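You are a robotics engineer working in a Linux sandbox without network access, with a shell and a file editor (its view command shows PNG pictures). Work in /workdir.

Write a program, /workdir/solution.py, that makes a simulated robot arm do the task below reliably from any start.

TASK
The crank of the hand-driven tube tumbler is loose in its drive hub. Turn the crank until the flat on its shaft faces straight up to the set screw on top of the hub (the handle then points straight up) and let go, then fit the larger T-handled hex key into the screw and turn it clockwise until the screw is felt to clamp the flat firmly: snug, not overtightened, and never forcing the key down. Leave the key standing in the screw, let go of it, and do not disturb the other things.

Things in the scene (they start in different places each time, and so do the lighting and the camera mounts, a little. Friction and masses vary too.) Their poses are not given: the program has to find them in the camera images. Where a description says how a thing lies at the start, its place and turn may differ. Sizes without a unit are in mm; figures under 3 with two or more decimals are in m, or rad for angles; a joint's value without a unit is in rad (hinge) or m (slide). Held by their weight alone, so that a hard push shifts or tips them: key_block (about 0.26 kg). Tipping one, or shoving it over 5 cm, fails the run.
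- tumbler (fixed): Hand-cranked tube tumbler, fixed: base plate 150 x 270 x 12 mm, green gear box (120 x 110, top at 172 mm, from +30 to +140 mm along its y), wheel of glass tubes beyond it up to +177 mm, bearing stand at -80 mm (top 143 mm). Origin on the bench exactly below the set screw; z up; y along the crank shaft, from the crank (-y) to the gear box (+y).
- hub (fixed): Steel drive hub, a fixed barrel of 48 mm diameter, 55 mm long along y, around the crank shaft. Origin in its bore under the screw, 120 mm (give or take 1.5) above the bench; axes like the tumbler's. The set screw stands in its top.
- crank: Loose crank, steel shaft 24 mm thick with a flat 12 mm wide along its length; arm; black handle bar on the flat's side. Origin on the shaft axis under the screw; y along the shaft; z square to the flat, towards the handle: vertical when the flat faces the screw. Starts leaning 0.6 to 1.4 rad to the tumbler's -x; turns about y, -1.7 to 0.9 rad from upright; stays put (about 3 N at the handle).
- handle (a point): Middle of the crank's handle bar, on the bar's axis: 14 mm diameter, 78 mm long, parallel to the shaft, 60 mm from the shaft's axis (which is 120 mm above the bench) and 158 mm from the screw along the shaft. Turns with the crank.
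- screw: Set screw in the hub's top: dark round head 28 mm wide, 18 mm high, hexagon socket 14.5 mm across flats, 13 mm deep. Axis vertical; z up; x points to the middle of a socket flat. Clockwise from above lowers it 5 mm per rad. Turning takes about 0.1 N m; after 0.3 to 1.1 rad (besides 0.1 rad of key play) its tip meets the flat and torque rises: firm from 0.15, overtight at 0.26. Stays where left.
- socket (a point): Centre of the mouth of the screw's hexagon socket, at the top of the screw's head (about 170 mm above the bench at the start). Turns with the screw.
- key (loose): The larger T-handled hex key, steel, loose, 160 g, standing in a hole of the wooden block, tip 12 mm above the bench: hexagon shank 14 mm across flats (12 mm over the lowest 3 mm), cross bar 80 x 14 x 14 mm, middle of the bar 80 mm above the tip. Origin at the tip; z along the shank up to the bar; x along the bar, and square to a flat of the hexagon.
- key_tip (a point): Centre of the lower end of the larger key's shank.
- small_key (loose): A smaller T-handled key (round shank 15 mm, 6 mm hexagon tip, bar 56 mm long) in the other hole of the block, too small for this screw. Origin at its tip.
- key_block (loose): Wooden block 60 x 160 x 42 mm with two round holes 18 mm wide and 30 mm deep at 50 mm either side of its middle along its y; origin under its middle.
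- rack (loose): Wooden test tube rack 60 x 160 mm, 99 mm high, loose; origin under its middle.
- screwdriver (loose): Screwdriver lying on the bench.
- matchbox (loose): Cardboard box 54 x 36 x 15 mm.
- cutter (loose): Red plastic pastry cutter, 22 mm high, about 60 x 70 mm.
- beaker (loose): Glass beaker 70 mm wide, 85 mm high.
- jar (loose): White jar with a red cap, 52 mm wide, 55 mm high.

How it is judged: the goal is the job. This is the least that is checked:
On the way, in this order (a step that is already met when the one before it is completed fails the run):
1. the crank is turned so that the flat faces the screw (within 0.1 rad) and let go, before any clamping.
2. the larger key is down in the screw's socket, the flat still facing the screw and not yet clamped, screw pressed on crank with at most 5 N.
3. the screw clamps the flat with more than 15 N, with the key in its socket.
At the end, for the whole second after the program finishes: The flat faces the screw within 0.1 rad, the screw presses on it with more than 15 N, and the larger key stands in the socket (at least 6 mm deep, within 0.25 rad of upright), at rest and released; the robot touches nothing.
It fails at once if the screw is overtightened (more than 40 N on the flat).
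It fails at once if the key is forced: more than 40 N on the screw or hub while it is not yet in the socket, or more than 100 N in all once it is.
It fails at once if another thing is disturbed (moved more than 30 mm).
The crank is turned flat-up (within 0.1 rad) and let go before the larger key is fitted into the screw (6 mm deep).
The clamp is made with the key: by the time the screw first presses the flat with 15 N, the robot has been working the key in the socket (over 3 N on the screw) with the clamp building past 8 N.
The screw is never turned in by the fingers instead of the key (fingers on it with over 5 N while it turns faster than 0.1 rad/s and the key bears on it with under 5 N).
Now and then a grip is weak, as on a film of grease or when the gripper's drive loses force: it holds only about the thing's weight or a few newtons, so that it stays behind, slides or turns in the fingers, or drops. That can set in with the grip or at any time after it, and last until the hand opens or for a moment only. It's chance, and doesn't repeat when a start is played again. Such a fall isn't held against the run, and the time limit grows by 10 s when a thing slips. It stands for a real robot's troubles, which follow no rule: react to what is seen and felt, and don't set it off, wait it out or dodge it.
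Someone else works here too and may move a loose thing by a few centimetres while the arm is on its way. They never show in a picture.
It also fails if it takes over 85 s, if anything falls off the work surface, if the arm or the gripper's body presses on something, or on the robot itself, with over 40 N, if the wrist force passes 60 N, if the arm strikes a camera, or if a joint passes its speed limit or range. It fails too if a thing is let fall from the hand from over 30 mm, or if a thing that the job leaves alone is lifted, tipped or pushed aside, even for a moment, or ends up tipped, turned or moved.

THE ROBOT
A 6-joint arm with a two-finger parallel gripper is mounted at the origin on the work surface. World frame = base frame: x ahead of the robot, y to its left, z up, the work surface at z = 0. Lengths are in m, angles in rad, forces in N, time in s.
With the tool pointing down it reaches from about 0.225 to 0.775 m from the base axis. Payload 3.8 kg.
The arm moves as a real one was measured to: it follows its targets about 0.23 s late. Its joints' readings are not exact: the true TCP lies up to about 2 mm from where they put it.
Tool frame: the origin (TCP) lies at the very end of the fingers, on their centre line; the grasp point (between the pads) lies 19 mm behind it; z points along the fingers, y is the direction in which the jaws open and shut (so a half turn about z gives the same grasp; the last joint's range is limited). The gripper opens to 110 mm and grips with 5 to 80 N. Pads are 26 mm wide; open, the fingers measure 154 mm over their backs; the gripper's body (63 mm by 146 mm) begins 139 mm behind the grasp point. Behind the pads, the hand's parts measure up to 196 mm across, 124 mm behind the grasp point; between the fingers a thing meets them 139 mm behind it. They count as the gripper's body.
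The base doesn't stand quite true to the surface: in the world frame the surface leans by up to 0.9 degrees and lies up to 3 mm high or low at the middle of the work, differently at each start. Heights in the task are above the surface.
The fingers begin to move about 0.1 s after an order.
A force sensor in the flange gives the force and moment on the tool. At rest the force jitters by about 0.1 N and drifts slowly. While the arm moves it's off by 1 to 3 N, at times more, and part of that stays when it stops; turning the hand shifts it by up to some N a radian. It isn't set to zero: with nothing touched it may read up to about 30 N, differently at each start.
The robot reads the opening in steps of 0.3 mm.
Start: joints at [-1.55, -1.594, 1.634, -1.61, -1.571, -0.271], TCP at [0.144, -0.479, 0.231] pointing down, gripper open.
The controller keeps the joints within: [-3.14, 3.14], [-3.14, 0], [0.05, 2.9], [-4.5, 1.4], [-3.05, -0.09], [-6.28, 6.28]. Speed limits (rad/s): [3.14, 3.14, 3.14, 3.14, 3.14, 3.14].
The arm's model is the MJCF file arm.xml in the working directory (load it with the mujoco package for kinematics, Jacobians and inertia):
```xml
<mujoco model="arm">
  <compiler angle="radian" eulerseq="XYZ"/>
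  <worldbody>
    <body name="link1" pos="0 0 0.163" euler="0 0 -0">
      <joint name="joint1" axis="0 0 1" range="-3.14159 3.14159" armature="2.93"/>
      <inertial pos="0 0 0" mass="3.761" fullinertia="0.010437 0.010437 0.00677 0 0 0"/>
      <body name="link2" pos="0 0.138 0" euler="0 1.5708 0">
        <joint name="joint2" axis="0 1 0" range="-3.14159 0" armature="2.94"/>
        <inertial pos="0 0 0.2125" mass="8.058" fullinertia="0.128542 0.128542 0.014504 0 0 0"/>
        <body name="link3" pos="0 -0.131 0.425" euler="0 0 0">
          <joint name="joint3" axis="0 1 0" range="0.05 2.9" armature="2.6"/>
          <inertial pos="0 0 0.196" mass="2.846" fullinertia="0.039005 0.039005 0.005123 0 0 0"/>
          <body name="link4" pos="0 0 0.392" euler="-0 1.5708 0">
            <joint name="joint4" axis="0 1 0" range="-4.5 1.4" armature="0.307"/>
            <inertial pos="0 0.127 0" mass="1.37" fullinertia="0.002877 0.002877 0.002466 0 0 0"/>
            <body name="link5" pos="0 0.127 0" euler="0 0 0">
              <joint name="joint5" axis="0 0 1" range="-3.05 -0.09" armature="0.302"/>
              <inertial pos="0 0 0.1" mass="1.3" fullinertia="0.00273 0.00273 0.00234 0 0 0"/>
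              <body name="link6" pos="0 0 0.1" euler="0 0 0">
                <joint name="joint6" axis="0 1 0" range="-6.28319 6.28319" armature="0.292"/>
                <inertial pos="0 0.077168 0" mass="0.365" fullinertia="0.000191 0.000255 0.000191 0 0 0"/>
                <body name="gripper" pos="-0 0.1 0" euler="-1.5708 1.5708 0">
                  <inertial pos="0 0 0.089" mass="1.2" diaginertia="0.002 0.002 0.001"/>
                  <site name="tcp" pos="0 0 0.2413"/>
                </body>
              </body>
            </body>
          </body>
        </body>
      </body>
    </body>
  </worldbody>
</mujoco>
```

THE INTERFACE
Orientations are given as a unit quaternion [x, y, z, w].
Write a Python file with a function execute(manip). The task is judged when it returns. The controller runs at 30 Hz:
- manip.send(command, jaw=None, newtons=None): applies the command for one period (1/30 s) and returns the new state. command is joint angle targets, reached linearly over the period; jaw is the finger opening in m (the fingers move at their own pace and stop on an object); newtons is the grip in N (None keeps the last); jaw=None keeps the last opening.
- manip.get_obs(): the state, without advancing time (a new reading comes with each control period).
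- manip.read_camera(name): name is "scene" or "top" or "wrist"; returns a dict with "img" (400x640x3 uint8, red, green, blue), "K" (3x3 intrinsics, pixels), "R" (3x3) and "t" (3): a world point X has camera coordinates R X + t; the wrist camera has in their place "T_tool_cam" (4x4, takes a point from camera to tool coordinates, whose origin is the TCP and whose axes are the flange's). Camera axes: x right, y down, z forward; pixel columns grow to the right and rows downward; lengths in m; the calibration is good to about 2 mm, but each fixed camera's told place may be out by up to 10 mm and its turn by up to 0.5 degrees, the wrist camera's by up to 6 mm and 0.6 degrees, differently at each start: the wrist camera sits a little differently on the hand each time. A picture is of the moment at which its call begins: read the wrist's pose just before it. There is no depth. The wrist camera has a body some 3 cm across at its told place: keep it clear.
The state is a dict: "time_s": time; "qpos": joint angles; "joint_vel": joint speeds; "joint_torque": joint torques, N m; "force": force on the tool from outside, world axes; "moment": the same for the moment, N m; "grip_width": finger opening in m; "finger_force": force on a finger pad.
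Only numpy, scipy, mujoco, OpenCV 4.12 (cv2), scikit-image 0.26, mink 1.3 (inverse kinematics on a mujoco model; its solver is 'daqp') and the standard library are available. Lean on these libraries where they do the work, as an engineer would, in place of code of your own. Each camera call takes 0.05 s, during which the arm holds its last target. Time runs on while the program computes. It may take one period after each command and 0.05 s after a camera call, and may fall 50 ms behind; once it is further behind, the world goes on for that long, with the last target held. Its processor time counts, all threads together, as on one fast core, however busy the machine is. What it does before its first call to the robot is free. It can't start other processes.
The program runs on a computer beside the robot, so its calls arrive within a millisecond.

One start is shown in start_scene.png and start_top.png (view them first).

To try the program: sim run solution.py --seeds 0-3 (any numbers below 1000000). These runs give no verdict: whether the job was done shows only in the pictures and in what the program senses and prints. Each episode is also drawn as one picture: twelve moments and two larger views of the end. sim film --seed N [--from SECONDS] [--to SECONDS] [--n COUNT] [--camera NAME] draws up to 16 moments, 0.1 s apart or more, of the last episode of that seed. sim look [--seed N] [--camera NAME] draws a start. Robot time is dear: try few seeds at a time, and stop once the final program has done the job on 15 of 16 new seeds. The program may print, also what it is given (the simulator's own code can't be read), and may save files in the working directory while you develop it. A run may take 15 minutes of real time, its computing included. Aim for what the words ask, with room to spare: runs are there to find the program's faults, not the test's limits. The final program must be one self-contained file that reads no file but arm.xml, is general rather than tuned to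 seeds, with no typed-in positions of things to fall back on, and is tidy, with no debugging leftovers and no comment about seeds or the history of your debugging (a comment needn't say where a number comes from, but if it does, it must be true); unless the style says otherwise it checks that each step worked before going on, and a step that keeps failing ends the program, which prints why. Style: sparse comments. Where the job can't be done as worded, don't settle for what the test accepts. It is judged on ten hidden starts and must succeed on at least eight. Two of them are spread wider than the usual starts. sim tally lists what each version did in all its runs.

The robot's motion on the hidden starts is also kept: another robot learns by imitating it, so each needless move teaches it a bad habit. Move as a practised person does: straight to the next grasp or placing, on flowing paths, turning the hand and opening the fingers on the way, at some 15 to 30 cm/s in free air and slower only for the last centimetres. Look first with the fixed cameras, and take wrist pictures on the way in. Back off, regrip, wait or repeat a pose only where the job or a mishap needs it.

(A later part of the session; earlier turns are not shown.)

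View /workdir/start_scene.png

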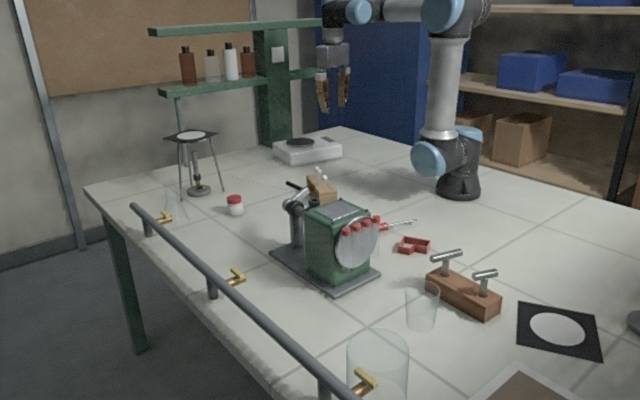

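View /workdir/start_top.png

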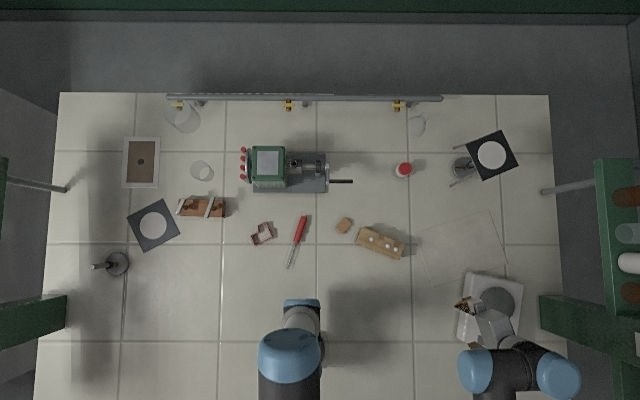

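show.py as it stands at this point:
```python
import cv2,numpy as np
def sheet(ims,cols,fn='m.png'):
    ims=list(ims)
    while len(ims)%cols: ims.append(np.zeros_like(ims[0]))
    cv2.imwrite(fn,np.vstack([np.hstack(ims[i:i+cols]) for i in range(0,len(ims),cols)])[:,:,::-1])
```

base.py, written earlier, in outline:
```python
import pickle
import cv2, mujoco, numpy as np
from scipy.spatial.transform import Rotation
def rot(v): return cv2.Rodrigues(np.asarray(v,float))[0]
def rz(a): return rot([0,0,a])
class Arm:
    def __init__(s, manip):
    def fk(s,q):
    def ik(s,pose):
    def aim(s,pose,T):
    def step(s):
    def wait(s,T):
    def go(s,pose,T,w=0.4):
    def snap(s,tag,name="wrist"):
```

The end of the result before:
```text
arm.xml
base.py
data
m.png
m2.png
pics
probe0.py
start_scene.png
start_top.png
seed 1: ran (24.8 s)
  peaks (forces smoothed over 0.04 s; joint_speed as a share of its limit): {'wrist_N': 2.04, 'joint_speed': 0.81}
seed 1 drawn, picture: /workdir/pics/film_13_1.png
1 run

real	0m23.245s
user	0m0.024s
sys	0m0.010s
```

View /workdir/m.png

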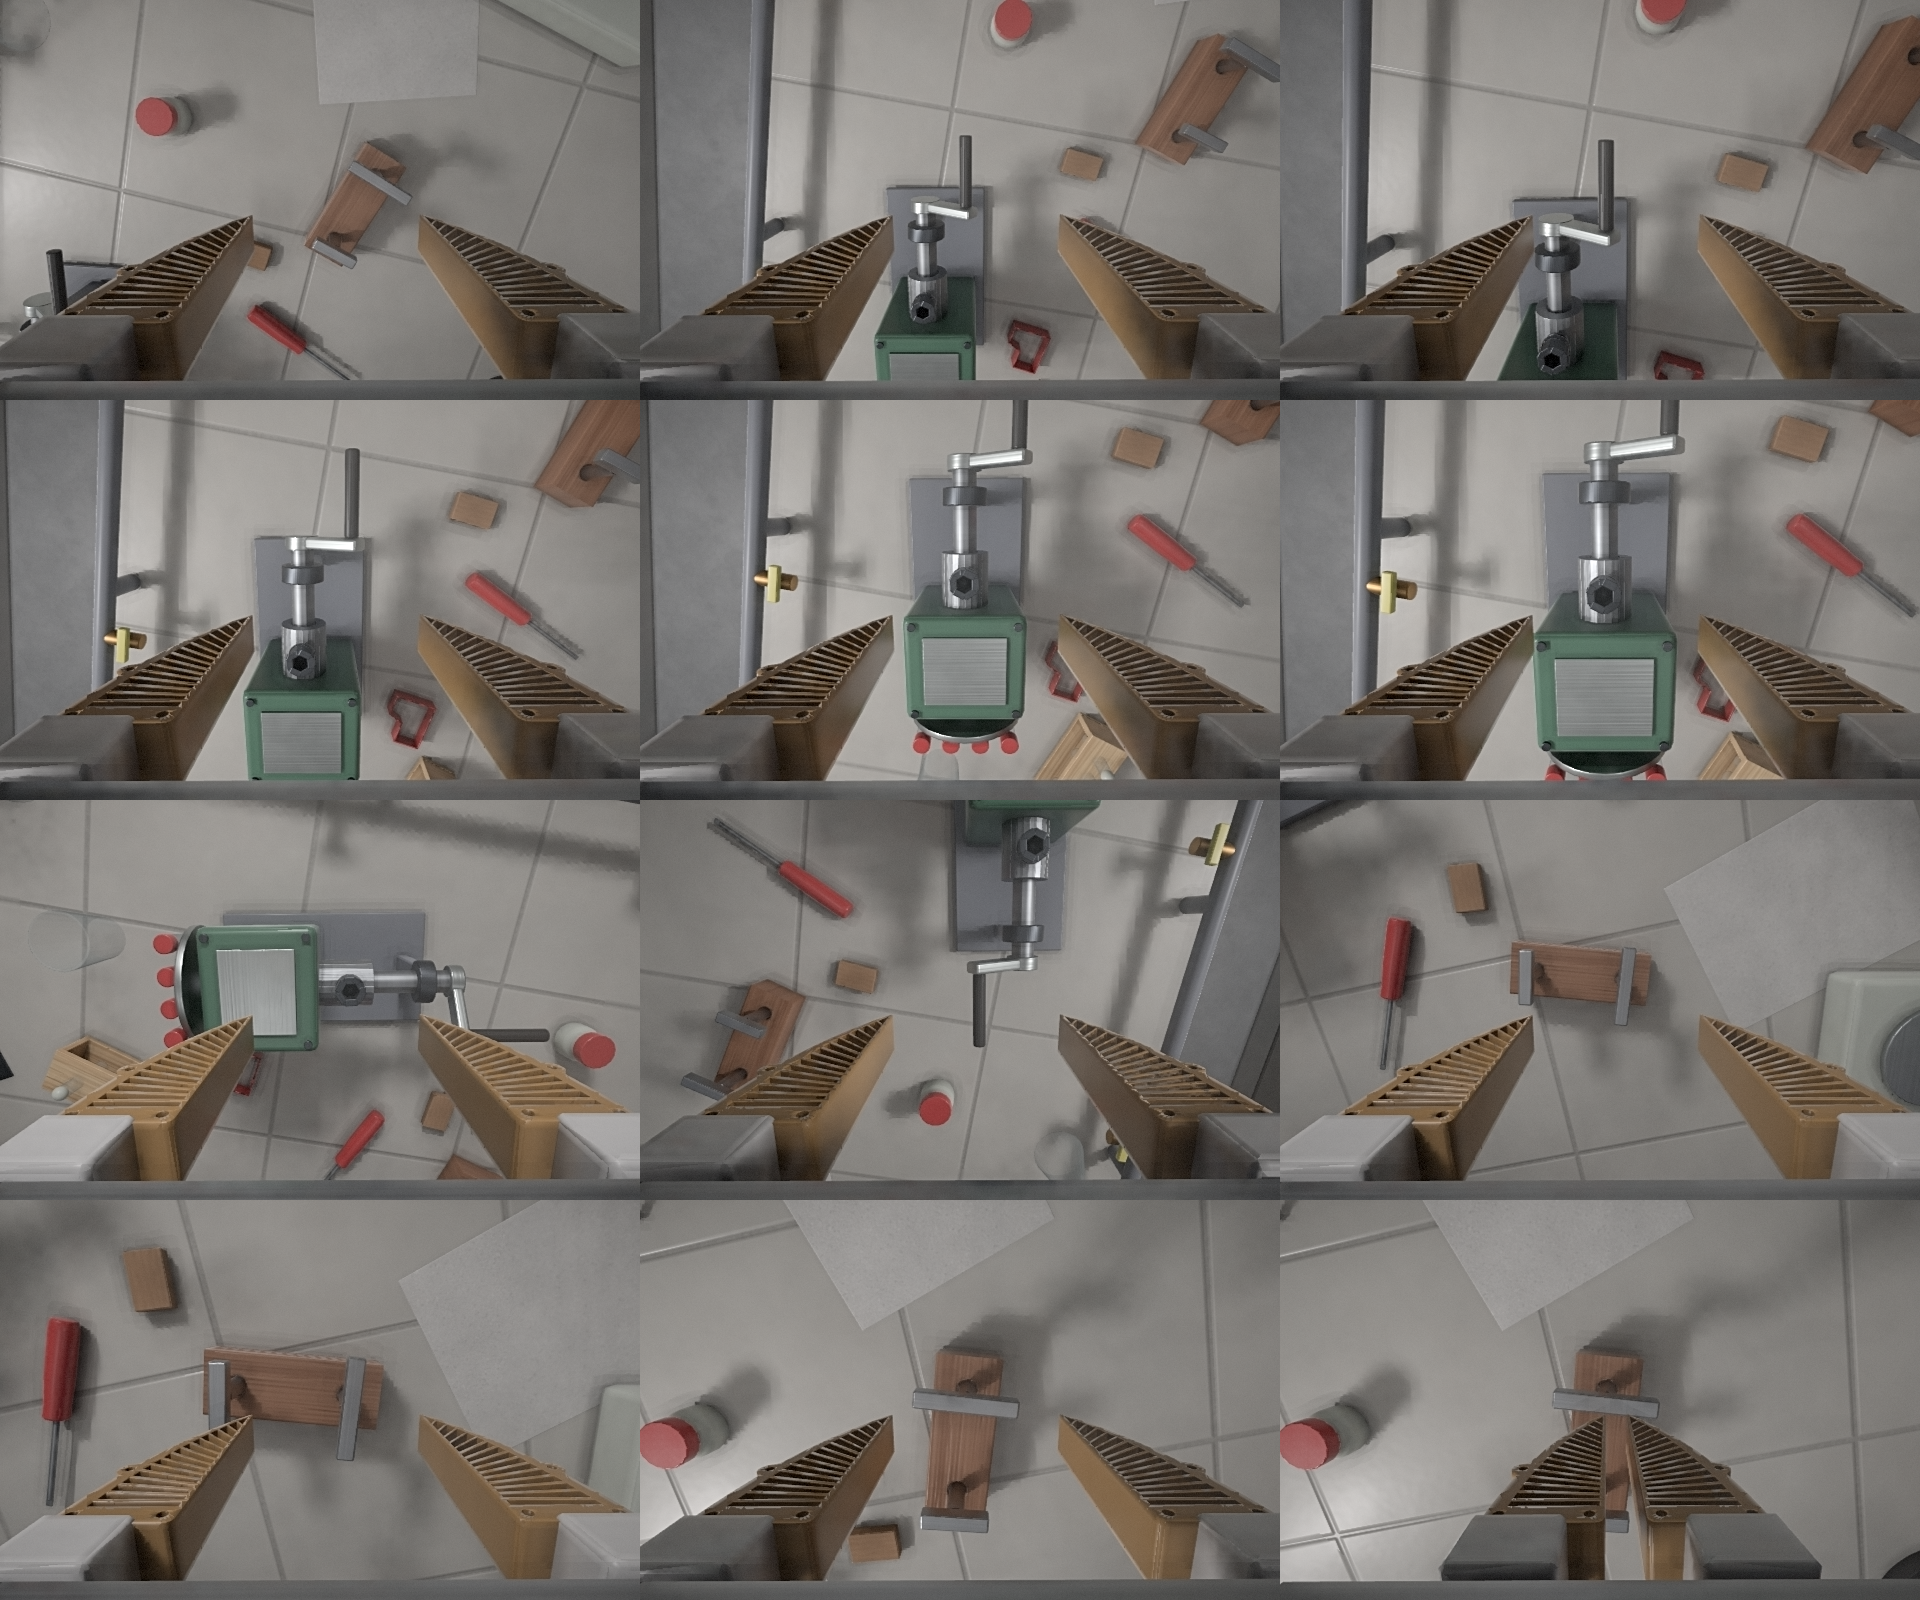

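```bash
cd /workdir; python -c "import matplotlib; print(matplotlib.__version__)"; cat > z.py <<'E'
from show import *; import pickle
np.set_printoptions(precision=4,suppress=True,linewidth=170)
l,p=pickle.load(open('data/p1.pkl','rb')); P={c['tag']:c for c in p}
def crop(t,u,v,r=50): return cv2.resize(P[t]['img'][v-r:v+r,u-r:u+r],(600,600),interpolation=cv2.INTER_CUBIC)
sheet([crop('h30',283,305),crop('h22',272,345),crop('s21',323,196),crop('s26b',348,190),crop('k13b',325,200,60),crop('h22',305,200,70)],3)
for e in l[::8]: print(round(e['time_s'],2),e['cmd'][:4],(e['p']-e['cmd'][:3])*1e3,e['force'].round(2),e['moment'],round(e['grip_width'],4))
print(np.std([e['moment'] for e in l[:15]],0))
E
python z.py
```

View /workdir/m.png

```text
0.13 [ 0.1438 -0.4789  0.2311  1.8626] [0. 0. 0.] [ 1.09 -7.99 -3.59] [-0.0985 -0.0079 -0.0157] 0.1106
0.4 [ 0.1438 -0.4789  0.2311  1.8626] [0. 0. 0.] [ 1.29 -7.99 -3.55] [-0.1014 -0.0046 -0.0133] 0.1106
0.67 [ 0.1441 -0.4787  0.2311  1.8625] [-0.2305 -0.1607 -0.0377] [ 0.9  -7.89 -3.43] [-0.0984 -0.0045 -0.0164] 0.1106
0.93 [ 0.1665 -0.463   0.2343  1.8564] [-19.0628 -13.2909  -2.7941] [-0.52 -7.83 -3.93] [-0.1914  0.122  -0.0097] 0.1106
1.2 [ 0.2447 -0.4084  0.2456  1.8349] [-61.7643 -44.0552  -8.9966] [-0.29 -8.63 -4.22] [-0.2318  0.2083 -0.0122] 0.1106
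1.47 [ 0.3674 -0.3227  0.2632  1.8013] [-96.0824 -71.3566 -14.0533] [ 1.17 -7.1  -5.27] [-0.1936  0.131  -0.0226] 0.1106
1.78 [ 0.5169 -0.2184  0.2846  1.7603] [-99.3407 -76.6831 -13.8961] [ 1.94 -5.73 -1.97] [ 0.1129 -0.4594 -0.0249] 0.1106
2.05 [ 0.5986 -0.1613  0.2963  1.7379] [-68.2545 -53.8692  -8.6032] [ 1.92 -7.06 -3.06] [ 0.0136 -0.2038 -0.0368] 0.1106
2.32 [ 0.624  -0.1436  0.2999  1.7309] [-23.3588 -18.62    -2.8454] [ 2.87 -6.68 -2.75] [ 0.0466 -0.1968 -0.0233] 0.1106
2.58 [ 0.6244 -0.1433  0.3     1.7308] [-2.9708 -2.3763 -0.4154] [ 1.23 -7.2  -3.62] [-0.0591 -0.0532 -0.0311] 0.1106
2.9 [ 0.6244 -0.1433  0.2987  1.7308] [-0.187  -0.151   1.2457] [ 0.33 -7.72 -3.89] [-0.1004 -0.0026 -0.0188] 0.1106
3.17 [ 0.6244 -0.1433  0.2662  1.7308] [ 0.1763 -0.1093 26.2104] [ 0.71 -7.98 -2.39] [-0.0974  0.0018 -0.0322] 0.1106
3.43 [ 0.6244 -0.1433  0.2252  1.7308] [ 0.4754 -0.2239 31.2959] [ 1.58 -8.16 -2.7 ] [-0.0962 -0.0141 -0.0364] 0.1106
3.7 [ 0.6244 -0.1433  0.22    1.7308] [ 0.0745 -0.0369  6.4691] [ 0.74 -8.15 -5.08] [-0.1034  0.0059 -0.0307] 0.1106
3.97 [ 0.6244 -0.1433  0.22    1.7308] [ 0.0041 -0.0041  0.6759] [ 0.98 -7.7  -3.4 ] [-0.0825 -0.0027 -0.0269] 0.1106
4.28 [ 0.6259 -0.1311  0.2261  1.7308] [ -1.416  -11.148   -5.5832] [ 0.55 -7.98 -3.93] [-0.1872  0.0045 -0.0245] 0.1106
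4.55 [ 0.6315 -0.0853  0.249   1.7308] [ -4.1404 -35.1054 -17.6043] [ 2.44 -8.09 -2.92] [-0.1838  0.0048 -0.0378] 0.1106
4.82 [ 0.6342 -0.0634  0.26    1.7308] [ -1.7328 -17.6416  -8.7191] [ 1.03 -7.41 -3.54] [ 0.0208 -0.0221 -0.0344] 0.1106
5.08 [ 0.6342 -0.0633  0.26    1.7308] [-0.1638 -2.1529 -1.0479] [ 0.48 -7.29 -3.39] [-0.0573 -0.0052 -0.0266] 0.1106
5.4 [ 0.6344 -0.062   0.26    1.7308] [-0.1675 -1.4146 -0.0683] [ 0.94 -7.94 -3.11] [-0.0929 -0.0017 -0.0344] 0.1106
5.67 [ 0.6383 -0.0295  0.26    1.7308] [ -3.1538 -26.169   -0.0317] [ 0.87 -9.5  -3.7 ] [-0.2406  0.0131 -0.0291] 0.1106
5.93 [0.6434 0.0115 0.26   1.7308] [ -3.5343 -31.3157   0.0094] [ 1.01 -7.91 -3.83] [-0.0671 -0.0059 -0.0303] 0.1106
6.2 [0.644  0.0167 0.26   1.7308] [-0.671  -6.5382  0.008 ] [ 0.14 -6.69 -3.21] [ 0.0019 -0.0121 -0.0214] 0.1106
6.47 [0.644  0.0167 0.26   1.7308] [-0.0729 -0.6734 -0.0056] [ 0.76 -7.85 -3.78] [-0.0892 -0.0022 -0.0286] 0.1106
6.78 [0.644  0.0167 0.2524 1.7308] [ 0.0359 -0.0483  6.996 ] [ 0.86 -7.87 -3.21] [-0.1015  0.0027 -0.0347] 0.1106
7.05 [0.644  0.0167 0.2238 1.7308] [ 0.1923 -0.0388 21.9643] [ 1.85 -8.16 -3.75] [-0.1076  0.0028 -0.0355] 0.1106
7.32 [0.644  0.0167 0.21   1.7308] [ 0.0894 -0.0197 10.9448] [ 0.4  -8.62 -3.28] [-0.0832 -0.0162 -0.028 ] 0.1106
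7.58 [0.644  0.0167 0.21   1.7308] [-0.0146 -0.0004  1.3303] [ 0.6  -7.96 -3.17] [-0.0997 -0.0017 -0.0292] 0.1106
7.9 [0.644  0.0167 0.2101 1.735 ] [-0.0014 -0.0029 -0.0522] [ 1.28 -8.   -2.98] [-0.0916 -0.0035 -0.0404] 0.1106
8.17 [0.644  0.0167 0.2149 1.8842] [-0.0247  0.0015 -3.9564] [ 1.57 -8.02 -3.48] [-0.0991 -0.0107 -0.0449] 0.1106
8.43 [0.644  0.0167 0.2278 2.2905] [ -0.0151  -0.0001 -10.2812] [ 1.91 -7.16 -4.15] [-0.1118 -0.0268 -0.0238] 0.1106
8.7 [0.644  0.0167 0.2441 2.8025] [  0.0489  -0.0118 -13.0589] [ 2.42 -6.72 -4.76] [-0.0863 -0.0479  0.0238] 0.1106
8.97 [0.644  0.0167 0.2562 3.1808] [ 0.0864 -0.0186 -9.886 ] [ 2.18 -5.78 -3.97] [-0.0612 -0.0688  0.0572] 0.1106
9.23 [0.644  0.0167 0.26   3.2995] [ 0.0637 -0.0144 -3.4771] [ 2.89 -3.79 -3.23] [-0.0354 -0.0854  0.058 ] 0.1106
9.5 [0.644  0.0167 0.26   3.3008] [ 0.0162 -0.0056 -0.4291] [ 2.4  -3.9  -3.88] [-0.0319 -0.0724  0.0581] 0.1106
9.82 [0.644  0.0167 0.26   3.3007] [ 0.0004 -0.0027 -0.0316] [ 2.05 -3.42 -3.19] [-0.0268 -0.0675  0.054 ] 0.1106
10.08 [0.644  0.0167 0.26   3.2893] [ 0.0018 -0.0029 -0.0023] [ 2.3  -3.63 -3.18] [-0.0277 -0.0689  0.0573] 0.1106
10.35 [0.644  0.0167 0.26   3.2429] [0.0012 0.0049 0.0024] [ 2.18 -4.17 -3.33] [-0.0283 -0.067   0.0616] 0.1106
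10.62 [0.644  0.0167 0.26   3.1521] [ 0.0015 -0.0028  0.0024] [ 3.11 -3.85 -4.28] [-0.0338 -0.0814  0.0557] 0.1106
10.88 [0.644  0.0167 0.26   3.021 ] [ 0.0015 -0.0028  0.0024] [ 2.84 -4.39 -3.97] [-0.0378 -0.0849  0.0554] 0.1106
11.15 [0.644  0.0167 0.26   2.8631] [ 0.0017 -0.0028  0.0024] [ 2.87 -4.97 -4.19] [-0.0471 -0.0713  0.0627] 0.1106
11.42 [0.644  0.0167 0.26   2.6975] [ 0.0018 -0.0029  0.0024] [ 3.05 -4.98 -4.46] [-0.0562 -0.0691  0.0493] 0.1106
11.68 [0.644  0.0167 0.26   2.5447] [ 0.0019 -0.0029  0.0024] [ 1.8  -6.51 -4.24] [-0.0731 -0.0654  0.0426] 0.1106
11.95 [0.644  0.0167 0.26   2.4227] [ 0.002  -0.003   0.0024] [ 2.83 -6.42 -3.3 ] [-0.0845 -0.0576  0.0301] 0.1106
12.22 [0.644  0.0167 0.26   2.3431] [ 0.0021 -0.0031  0.0024] [ 2.73 -5.97 -3.27] [-0.0882 -0.0546  0.0226] 0.1106
12.48 [0.644  0.0167 0.26   2.3069] [-0.0019 -0.0024  0.0012] [ 1.72 -6.32 -3.09] [-0.0814 -0.0429  0.019 ] 0.1106
12.75 [0.644  0.0167 0.26   2.3008] [-0.0018 -0.0024  0.0012] [ 1.47 -6.59 -3.12] [-0.0852 -0.0358  0.0205] 0.1106
13.02 [0.644  0.0167 0.26   2.3008] [-0.0018 -0.0024  0.0012] [ 2.06 -6.77 -3.51] [-0.088  -0.0462  0.0188] 0.1106
13.28 [0.644  0.0167 0.26   2.3008] [-0.0018 -0.0024  0.0012] [ 2.07 -6.44 -3.39] [-0.0812 -0.0357  0.016 ] 0.1106
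13.55 [0.644  0.0167 0.26   2.3008] [0.002  0.0046 0.0024] [ 2.11 -6.57 -3.51] [-0.0856 -0.0435  0.0166] 0.1106
13.82 [0.6439 0.0159 0.2601 2.3139] [ 0.099   0.7648 -0.1005] [ 2.25 -6.54 -3.67] [-0.0833 -0.0434  0.0118] 0.1106
14.08 [0.6426 0.0053 0.2614 2.4846] [ 1.0593  8.6795 -1.0898] [ 2.98 -6.13 -3.32] [-0.0376 -0.0514  0.0121] 0.1106
14.35 [ 0.6394 -0.0209  0.2647  2.9052] [ 2.6041 20.921  -2.6169] [ 2.43 -5.41 -2.99] [-0.0123 -0.0621  0.0171] 0.1106
14.62 [ 0.6348 -0.0583  0.2694  3.5055] [ 3.8506 30.042  -3.7536] [ 2.35 -3.04 -3.66] [-0.0095 -0.0713  0.048 ] 0.1106
14.88 [ 0.6301 -0.0971  0.2742  4.1279] [ 4.1407 31.4936 -3.9346] [ 2.32 -3.29 -1.39] [-0.0091 -0.0758  0.0457] 0.1106
15.15 [ 0.6264 -0.1267  0.2779  4.6048] [ 3.2724 24.5594 -3.0728] [-0.63 -3.33 -3.94] [-0.0119 -0.0428  0.0277] 0.1106
15.42 [ 0.6247 -0.1412  0.2797  4.8368] [ 1.6663 12.5081 -1.5756] [-0.54 -3.2  -2.03] [-0.017  -0.0044 -0.0008] 0.1106
15.68 [ 0.6244 -0.1433  0.28    4.8708] [ 0.3567  2.6227 -0.3466] [-2.32 -1.66 -4.24] [ 0.0125  0.0016 -0.0187] 0.1106
15.95 [ 0.6244 -0.1433  0.28    4.8708] [ 0.0398  0.2768 -0.045 ] [-2.6 -2.4 -3.6] [ 0.0451  0.0081 -0.0427] 0.1106
16.27 [ 0.6229 -0.1442  0.2797  4.8609] [1.4956 0.91   0.2912] [-2.85 -2.21 -3.38] [ 0.0485 -0.0065 -0.041 ] 0.1106
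16.53 [ 0.6027 -0.1563  0.2757  4.7314] [16.4031  9.7955  3.2076] [-2.01 -1.42 -3.71] [ 0.1025 -0.0905 -0.0257] 0.1106
16.8 [ 0.5532 -0.1859  0.2659  4.4124] [39.6963 23.2794  7.9843] [-0.98 -1.3  -3.02] [ 0.1034 -0.1127 -0.0048] 0.1106
17.07 [ 0.4825 -0.2282  0.2519  3.9571] [57.1682 32.7035 11.8466] [-1.54 -1.33 -4.12] [ 0.0747 -0.1067  0.0232] 0.1106
17.33 [ 0.4091 -0.2721  0.2373  3.485 ] [59.9605 33.6432 12.5411] [ 0.49 -4.27 -6.05] [ 0.0042 -0.0546  0.0518] 0.1106
17.6 [ 0.3529 -0.3057  0.2262  3.1233] [46.8118 26.0576  9.6795] [ 0.62 -3.19 -2.93] [-0.0663  0.0131  0.0446] 0.1106
17.87 [ 0.3256 -0.3221  0.2208  2.9474] [23.919  13.3395  4.8678] [ 3.5  -4.5  -2.93] [-0.1081  0.0314  0.0497] 0.1106
18.13 [ 0.3216 -0.3245  0.22    2.9216] [5.0962 2.7948 1.0618] [ 2.44 -4.41 -3.55] [-0.0897  0.0005  0.04  ] 0.1106
18.4 [ 0.3216 -0.3245  0.22    2.9216] [0.5467 0.296  0.1148] [ 2.9  -4.9  -3.36] [-0.0584 -0.0421  0.0495] 0.1106
18.72 [ 0.3216 -0.3245  0.2168  2.9216] [0.0411 0.0047 3.1041] [ 2.61 -4.94 -3.31] [-0.049  -0.0681  0.0476] 0.1106
18.98 [ 0.3216 -0.3245  0.1861  2.9216] [ 0.1078 -0.1901 24.3736] [ 2.11 -4.32 -2.42] [-0.039 -0.053  0.044] 0.1106
19.25 [ 0.3216 -0.3245  0.1447  2.9216] [ 0.2231 -0.421  32.2103] [ 3.71 -4.99 -2.8 ] [-0.0553 -0.0623  0.0435] 0.1106
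19.52 [ 0.3216 -0.3245  0.13    2.9216] [ 0.0816 -0.1626 12.6459] [ 2.37 -4.45 -3.89] [-0.0569 -0.0632  0.054 ] 0.1106
19.78 [ 0.3216 -0.3245  0.13    2.9216] [-0.0082  0.0085  1.5081] [ 2.54 -5.73 -3.36] [-0.0566 -0.0617  0.0568] 0.1106
20.1 [ 0.3216 -0.3245  0.13    2.9174] [-0.003  -0.0014  0.099 ] [ 2.32 -5.16 -3.91] [-0.0518 -0.0675  0.0537] 0.1106
20.37 [ 0.3216 -0.3245  0.13    2.7681] [0.0012 0.002  0.008 ] [ 2.54 -4.99 -3.35] [-0.0552 -0.0626  0.0517] 0.1106
20.63 [ 0.3216 -0.3245  0.13    2.3616] [ 0.0026 -0.0005  0.0047] [ 2.12 -6.57 -3.32] [-0.069  -0.0574  0.059 ] 0.1106
20.9 [ 0.3216 -0.3245  0.13    1.8494] [ 0.0003  0.0041 -0.001 ] [ 1.23 -8.96 -4.04] [-0.087  -0.0275  0.0129] 0.1106
21.17 [ 0.3216 -0.3245  0.13    1.4709] [ 0.0005  0.0038 -0.001 ] [ 1.22 -8.07 -4.31] [-0.1015 -0.0103 -0.0549] 0.1106
21.43 [ 0.3216 -0.3245  0.13    1.3521] [-0.0008 -0.0052  0.0047] [ 0.43 -8.46 -3.02] [-0.0949  0.0155 -0.0645] 0.1106
21.7 [ 0.3216 -0.3245  0.13    1.3508] [ 0.0031 -0.0014  0.0047] [-0.48 -8.58 -2.92] [-0.0955  0.0299 -0.0542] 0.1106
22.02 [ 0.3216 -0.3245  0.13    1.3508] [ 0.0031 -0.0015  0.0047] [-0.44 -8.16 -3.43] [-0.0914  0.0266 -0.0629] 0.1106
22.28 [ 0.3216 -0.3245  0.13    1.3508] [ 0.0031 -0.0015  0.0047] [-0.27 -8.3  -3.26] [-0.0878  0.0273 -0.0629] 0.0308
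22.55 [ 0.3216 -0.3245  0.13    1.3508] [ 0.0005  0.0034 -0.001 ] [-0.33 -8.29 -3.16] [-0.092   0.0254 -0.059 ] 0.0141
22.82 [ 0.3216 -0.3245  0.13    1.3508] [-0.0034 -0.0005 -0.001 ] [-0.21 -8.42 -3.15] [-0.094   0.0239 -0.06  ] 0.0141
23.08 [ 0.3216 -0.3245  0.13    1.3508] [ 0.0005  0.0034 -0.001 ] [-0.15 -8.15 -3.24] [-0.0923  0.0267 -0.0644] 0.0141
23.35 [ 0.3216 -0.3245  0.13    1.3508] [-0.0034 -0.0005 -0.001 ] [-0.3  -8.25 -3.1 ] [-0.0951  0.0258 -0.0599] 0.0141
[0.003  0.0037 0.0026]
Traceback (most recent call last):
  File "<string>", line 1, in <module>
    import matplotlib; print(matplotlib.__version__)
    ^^^^^^^^^^^^^^^^^
ModuleNotFoundError: No module named 'matplotlib'
```

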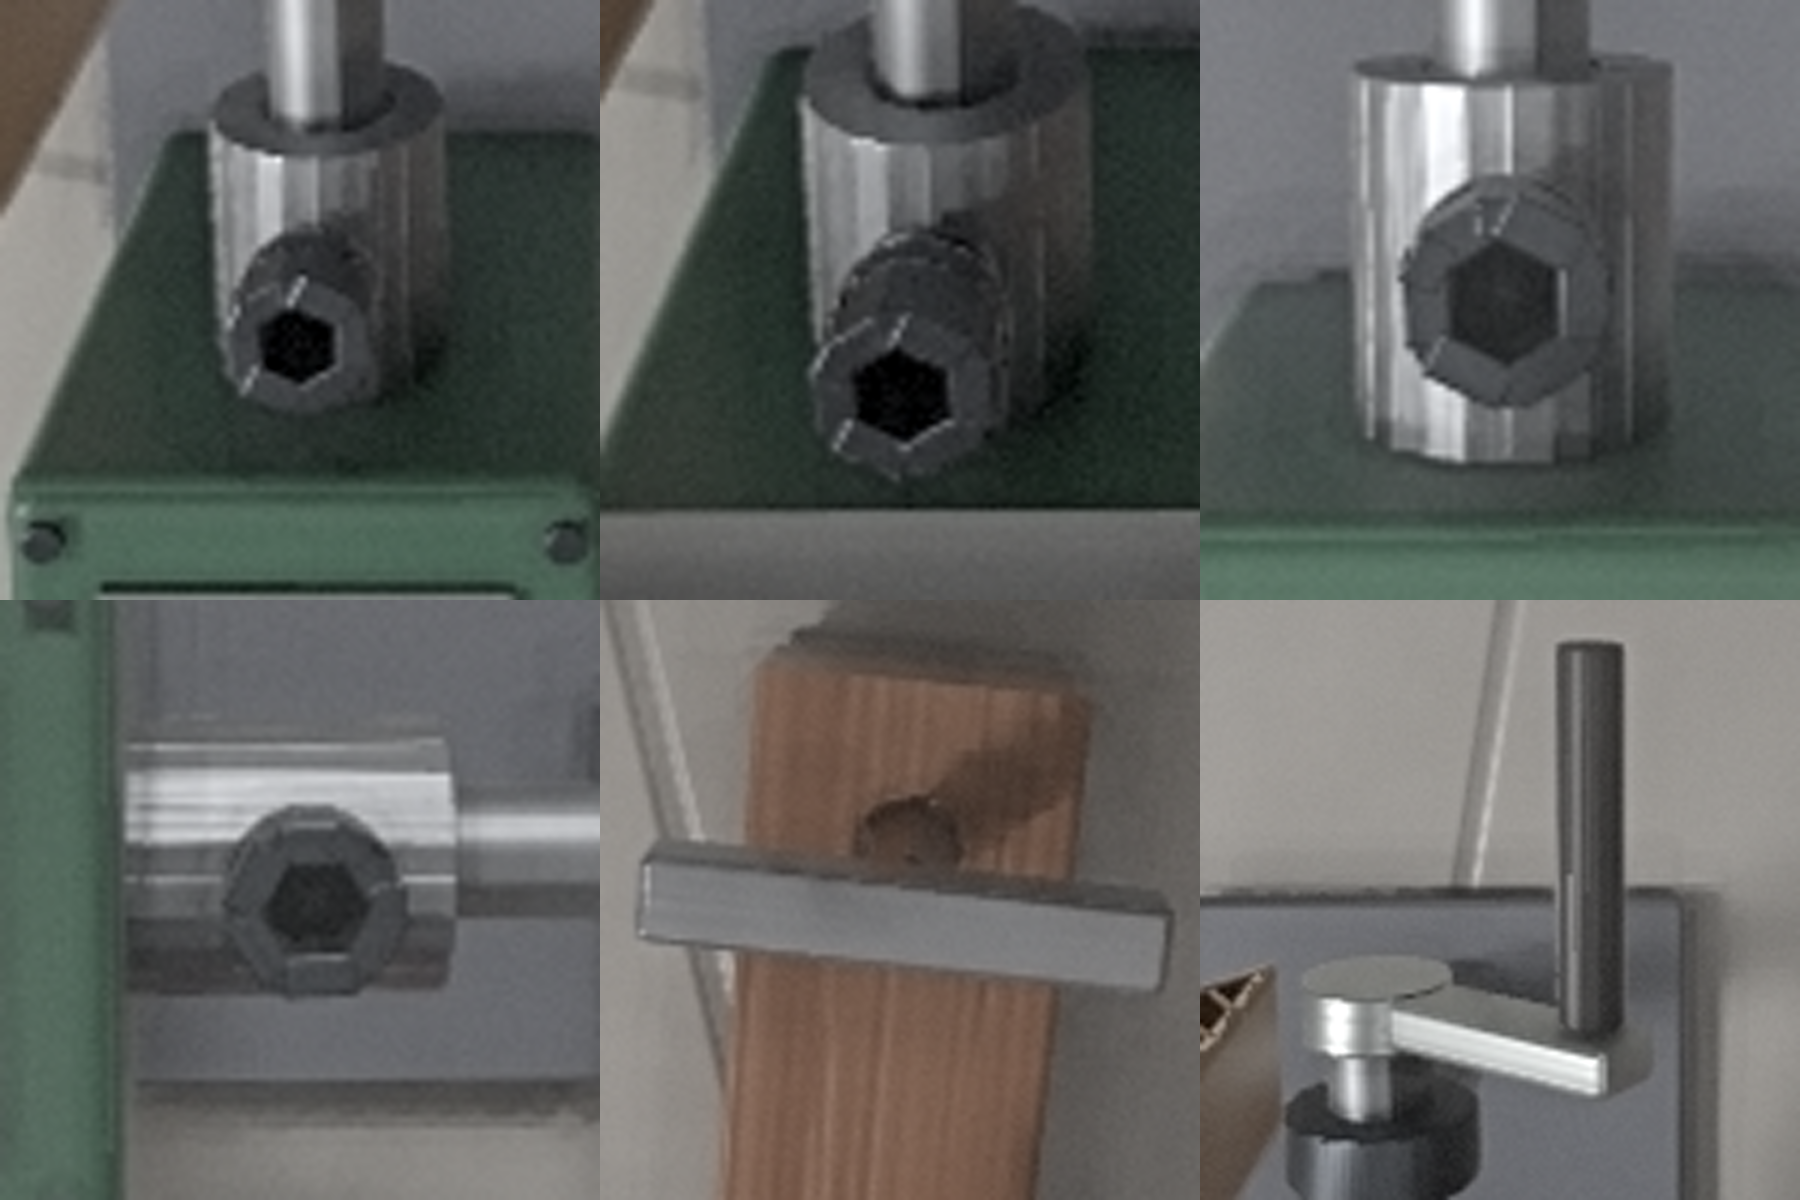

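```bash
cd /workdir; cat > z.py <<'E'
from show import *; import pickle
l,p=pickle.load(open('data/p1.pkl','rb')); P={c['tag']:c for c in p}
def crop(im,u0,v0,w,h,s): return cv2.resize(im[v0:v0+h,u0:u0+w],None,fx=s,fy=s,interpolation=cv2.INTER_CUBIC)
sheet([crop(P[t]['img'],u,200,180,190,5) for t in ('start','k13') for u in (100,400)],2)
E
python z.py
```

View /workdir/m.png

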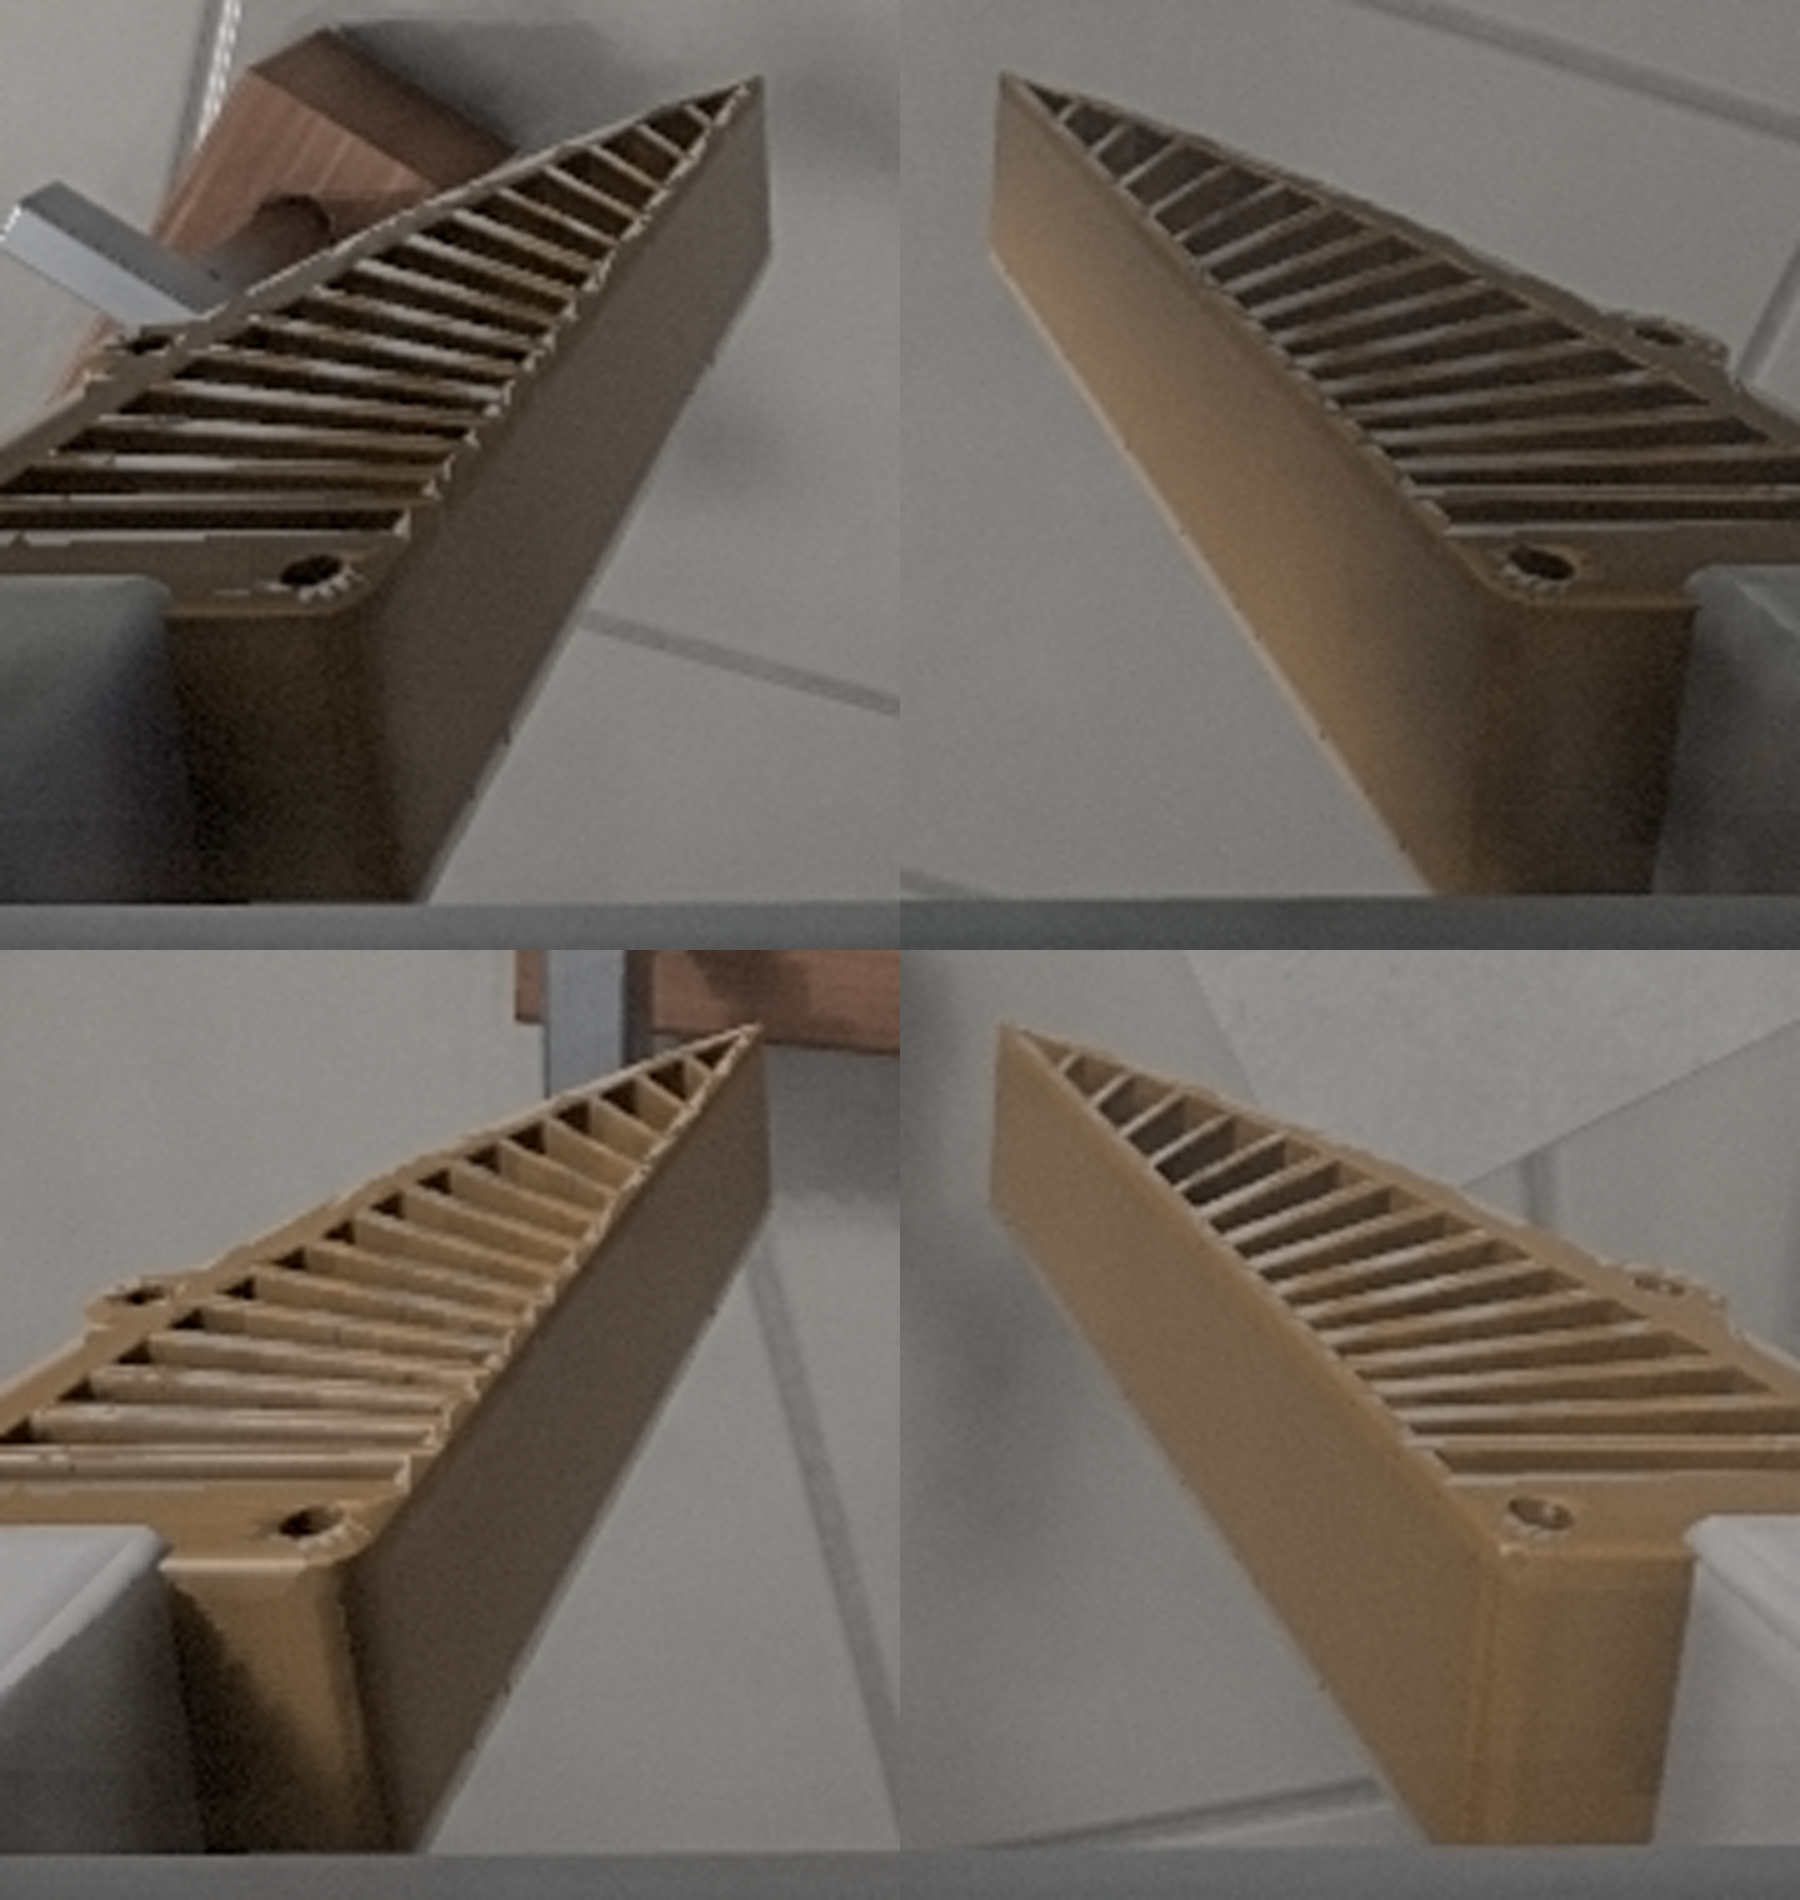

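```bash
cd /workdir; cat > vis.py <<'E'
from base import *
from scipy.optimize import least_squares
from show import sheet
np.set_printoptions(precision=4,suppress=True,linewidth=170)
def proj(c,X,m=np.zeros(6),tool=False):
    T=c['T_tool_cam']; Rc=rot(m[3:6])@T[:3,:3]; tc=T[:3,3]+m[:3]
    if not tool: X=(X-c['p'])@c['Rt']
    Y=(X-tc)@Rc@c['K'].T; return Y[...,:2]/Y[...,2:]
def cast(c,uv,z):
    T=c['T_tool_cam']; d=c['Rt']@T[:3,:3]@np.linalg.solve(c['K'],np.r_[uv,1]); o=c['p']+c['Rt']@T[:3,3]; return o+d*(z-o[2])/d[2]
def edges(ch,seg,reach,n=8,sign=0):
    a,b=seg[:,0],seg[:,1]; t=b-a; nr=np.stack([-t[:,1],t[:,0]],1)/np.linalg.norm(t,axis=1)[:,None]
    P=(a[:,None]+t[:,None]*np.linspace(.15,.85,n)[:,None]).reshape(-1,2); N=np.repeat(nr,n,0)
    s=np.arange(-reach-1,reach+1.01,.5); G=(P[:,None]+N[:,None]*s[:,None]).astype('f4')
    pr=cv2.remap(ch,G[...,0],G[...,1],cv2.INTER_CUBIC); g=pr[:,2:]-pr[:,:-2]
    g=np.linalg.norm(g,axis=2) if g.ndim==3 else (g*sign if sign else abs(g))
    k=g[:,1:-1].argmax(1)+1; i=np.arange(len(k)); l,m,r=g[i,k-1],g[i,k],g[i,k+1]
    off=s[k+1]+.5*np.clip((l-r)/(2*(l-2*m+r)-1e-9),-1,1)
    return P+N*off[:,None],m
def dist(seg,E,n=8):
    a,b=seg[:,0],seg[:,1]; t=b-a; nr=np.stack([-t[:,1],t[:,0]],1)/np.linalg.norm(t,axis=1)[:,None]
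    return ((E-np.repeat(a,n,0))*np.repeat(nr,n,0)).sum(1)
def loop(P): return np.stack([P,np.roll(P,-1,0)],1)
def draw(im,seg,s,u0=0,v0=0,col=(255,0,0)):
    for a,b in ((seg-[u0,v0]+.5)*s-.5): cv2.line(im,tuple((a*16).astype(int)),tuple((b*16).astype(int)),col,1,cv2.LINE_AA,4)
E
cat > ba.py <<'E'
from vis import *
l,p=pickle.load(open('data/p1.pkl','rb')); P={c['tag']:c for c in p}
hexuv={'h30':(282.3,312.3),'h22':(272,360.3),'mid':(299.5,263),'s26':(324,183.5),'s21':(323.3,196),'s26b':(350,190),'hrev':(395,44)}
def r0(x): return np.r_[np.concatenate([proj(P[t],x[6:9],x[:6])-uv for t,uv in hexuv.items()]),x[:3]/.01,x[3:6]/.02]
x=least_squares(r0,np.r_[np.zeros(6),.644,.0167,.17]).x; print(x,r0(x))
x=np.r_[x,0.16,0.16,0,.085,.004,.042,.037]
def hexa(x):
    a=x[9]+np.pi/6+np.arange(6)*np.pi/3; return loop(x[6:9]+.00837*np.c_[np.cos(a),np.sin(a),0*a])
def lid(x): return loop(x[6:9]+(x[11:14]+np.array([[1,1,0],[-1,1,0],[-1,-1,0],[1,-1,0]])*[x[14],x[15],0])@rz(x[10]).T)
for reach in (4,3,2,1.5):
    ob=[]
    for t in hexuv:
        c=P[t]; im=c['img'].astype('f4')
        ob.append((c,hexa,edges(im.mean(2),proj(c,hexa(x),x),min(reach,2))[0]))
        if t in('mid','s26','s21','s26b'): ob.append((c,lid,edges(im[...,0].copy(),proj(c,lid(x),x),reach,sign=-1)[0]))
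    def r(x): return np.r_[np.concatenate([dist(proj(c,f(x),x),E) for c,f,E in ob]),x[:3]/.01,x[3:6]/.02]
    s=least_squares(r,x,loss='soft_l1',f_scale=.3,x_scale='jac'); x=s.x; print(x,np.median(abs(s.fun)))
for c,f,E in ob: print(c['tag'],f.__name__,np.median(dist(proj(c,f(x),x),E).reshape(-1,8),1).round(2))
print(np.sqrt(np.diag(np.linalg.inv(s.jac.T@s.jac)))*.3*1e3)
c=P['start'];T=c['T_tool_cam'];Rc=rot(x[3:6])@T[:3,:3]; tc=T[:3,3]+x[:3]
for u,v,y in[(763,75,1),(772,257,1),(420,900,1),(380,580,1),(1003,72,-1),(990,252,-1),(1435,890,-1),(1480,580,-1)]:
    uv=[u/5+100-.5 if u<900 else (u-900)/5+400-.5,v/5+200-.5]; d=Rc@np.linalg.solve(c['K'],np.r_[uv,1]); print(tc+d*(y*.0553-tc[1])/d[1])
for u,v in[(763,75),(500,168),(250,297),(1003,72),(1300,175),(1560,295)]:
    uv=[u/5+100-.5 if u<900 else (u-900)/5+400-.5,v/5+200-.5]; d=Rc@np.linalg.solve(c['K'],np.r_[uv,1]); print(tc+d*(-.013-tc[0])/d[0])
E
python ba.py
```

```text
[-0.0009 -0.0019 -0.      0.0026 -0.0044 -0.0096  0.6556  0.0031  0.1701] [-0.1609 -0.0365  0.2174 -0.1248  0.1325 -0.0926 -0.469   0.6769 -0.013  -0.4308  0.2368  0.3294  0.049  -0.2538 -0.0919 -0.1919 -0.0001  0.1284 -0.221  -0.4802]
[-0.0021 -0.0031  0.     -0.0002 -0.0021 -0.0106  0.6554  0.0026  0.1708  0.2205  0.1728 -0.0004  0.0852  0.0033  0.0399  0.0345] 0.16446584519086468
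[-0.0022 -0.0029 -0.      0.0003 -0.0018 -0.0107  0.6553  0.0026  0.1709  0.2269  0.1739 -0.0004  0.0851  0.0034  0.0398  0.0345] 0.14827574452736414
[-0.0022 -0.0029 -0.      0.0004 -0.0018 -0.0107  0.6553  0.0026  0.1709  0.2271  0.1739 -0.0004  0.0851  0.0034  0.0398  0.0345] 0.14395768379515317
[-0.0021 -0.0029  0.      0.0003 -0.0018 -0.0108  0.6553  0.0026  0.1709  0.2247  0.1741 -0.0004  0.0851  0.0034  0.0398  0.0345] 0.14611600897406563
h30 hexa [-0.22 -0.25 -0.18 -0.39 -0.12 -0.31]
h22 hexa [-0.11 -0.2  -0.48 -0.61 -0.27 -0.4 ]
mid hexa [-0.11 -0.07 -0.12 -0.04  0.01 -0.53]
mid lid [-0.03 -0.16 -0.11 -0.06]
s26 hexa [-0.05  0.18 -0.17 -0.03  0.17 -0.66]
s26 lid [-0.04  0.04  0.16  0.04]
s21 hexa [ 0.07  0.31 -0.19 -0.06  0.17 -0.2 ]
s21 lid [0.15 0.1  0.1  0.02]
s26b hexa [ 0.02  0.39 -0.51  0.15  0.13 -0.05]
s26b lid [-0.07  0.07 -0.19  0.14]
hrev hexa [ 0.07 -0.01  0.01  0.07  0.12 -0.25]
[ 0.1963  0.2837  2.9999  0.9073  0.6101  0.4188  0.0501  0.0495  3.0045 10.2544  1.8906  0.1623  0.1142  0.2275  0.0537  0.0487]
[-0.0121  0.0553 -0.0021]
[ 0.014   0.0553 -0.0007]
[ 0.0135  0.0553 -0.1194]
[-0.012   0.0553 -0.1208]
[-0.014  -0.0553 -0.0028]
[ 0.0111 -0.0553 -0.003 ]
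[ 0.0102 -0.0553 -0.121 ]
[-0.0133 -0.0553 -0.1209]
[-0.013   0.0546 -0.0052]
[-0.013   0.0753 -0.0427]
[-0.013   0.0849 -0.078 ]
[-0.013  -0.0563  0.0006]
[-0.013  -0.0785 -0.0401]
[-0.013  -0.0883 -0.0731]
```

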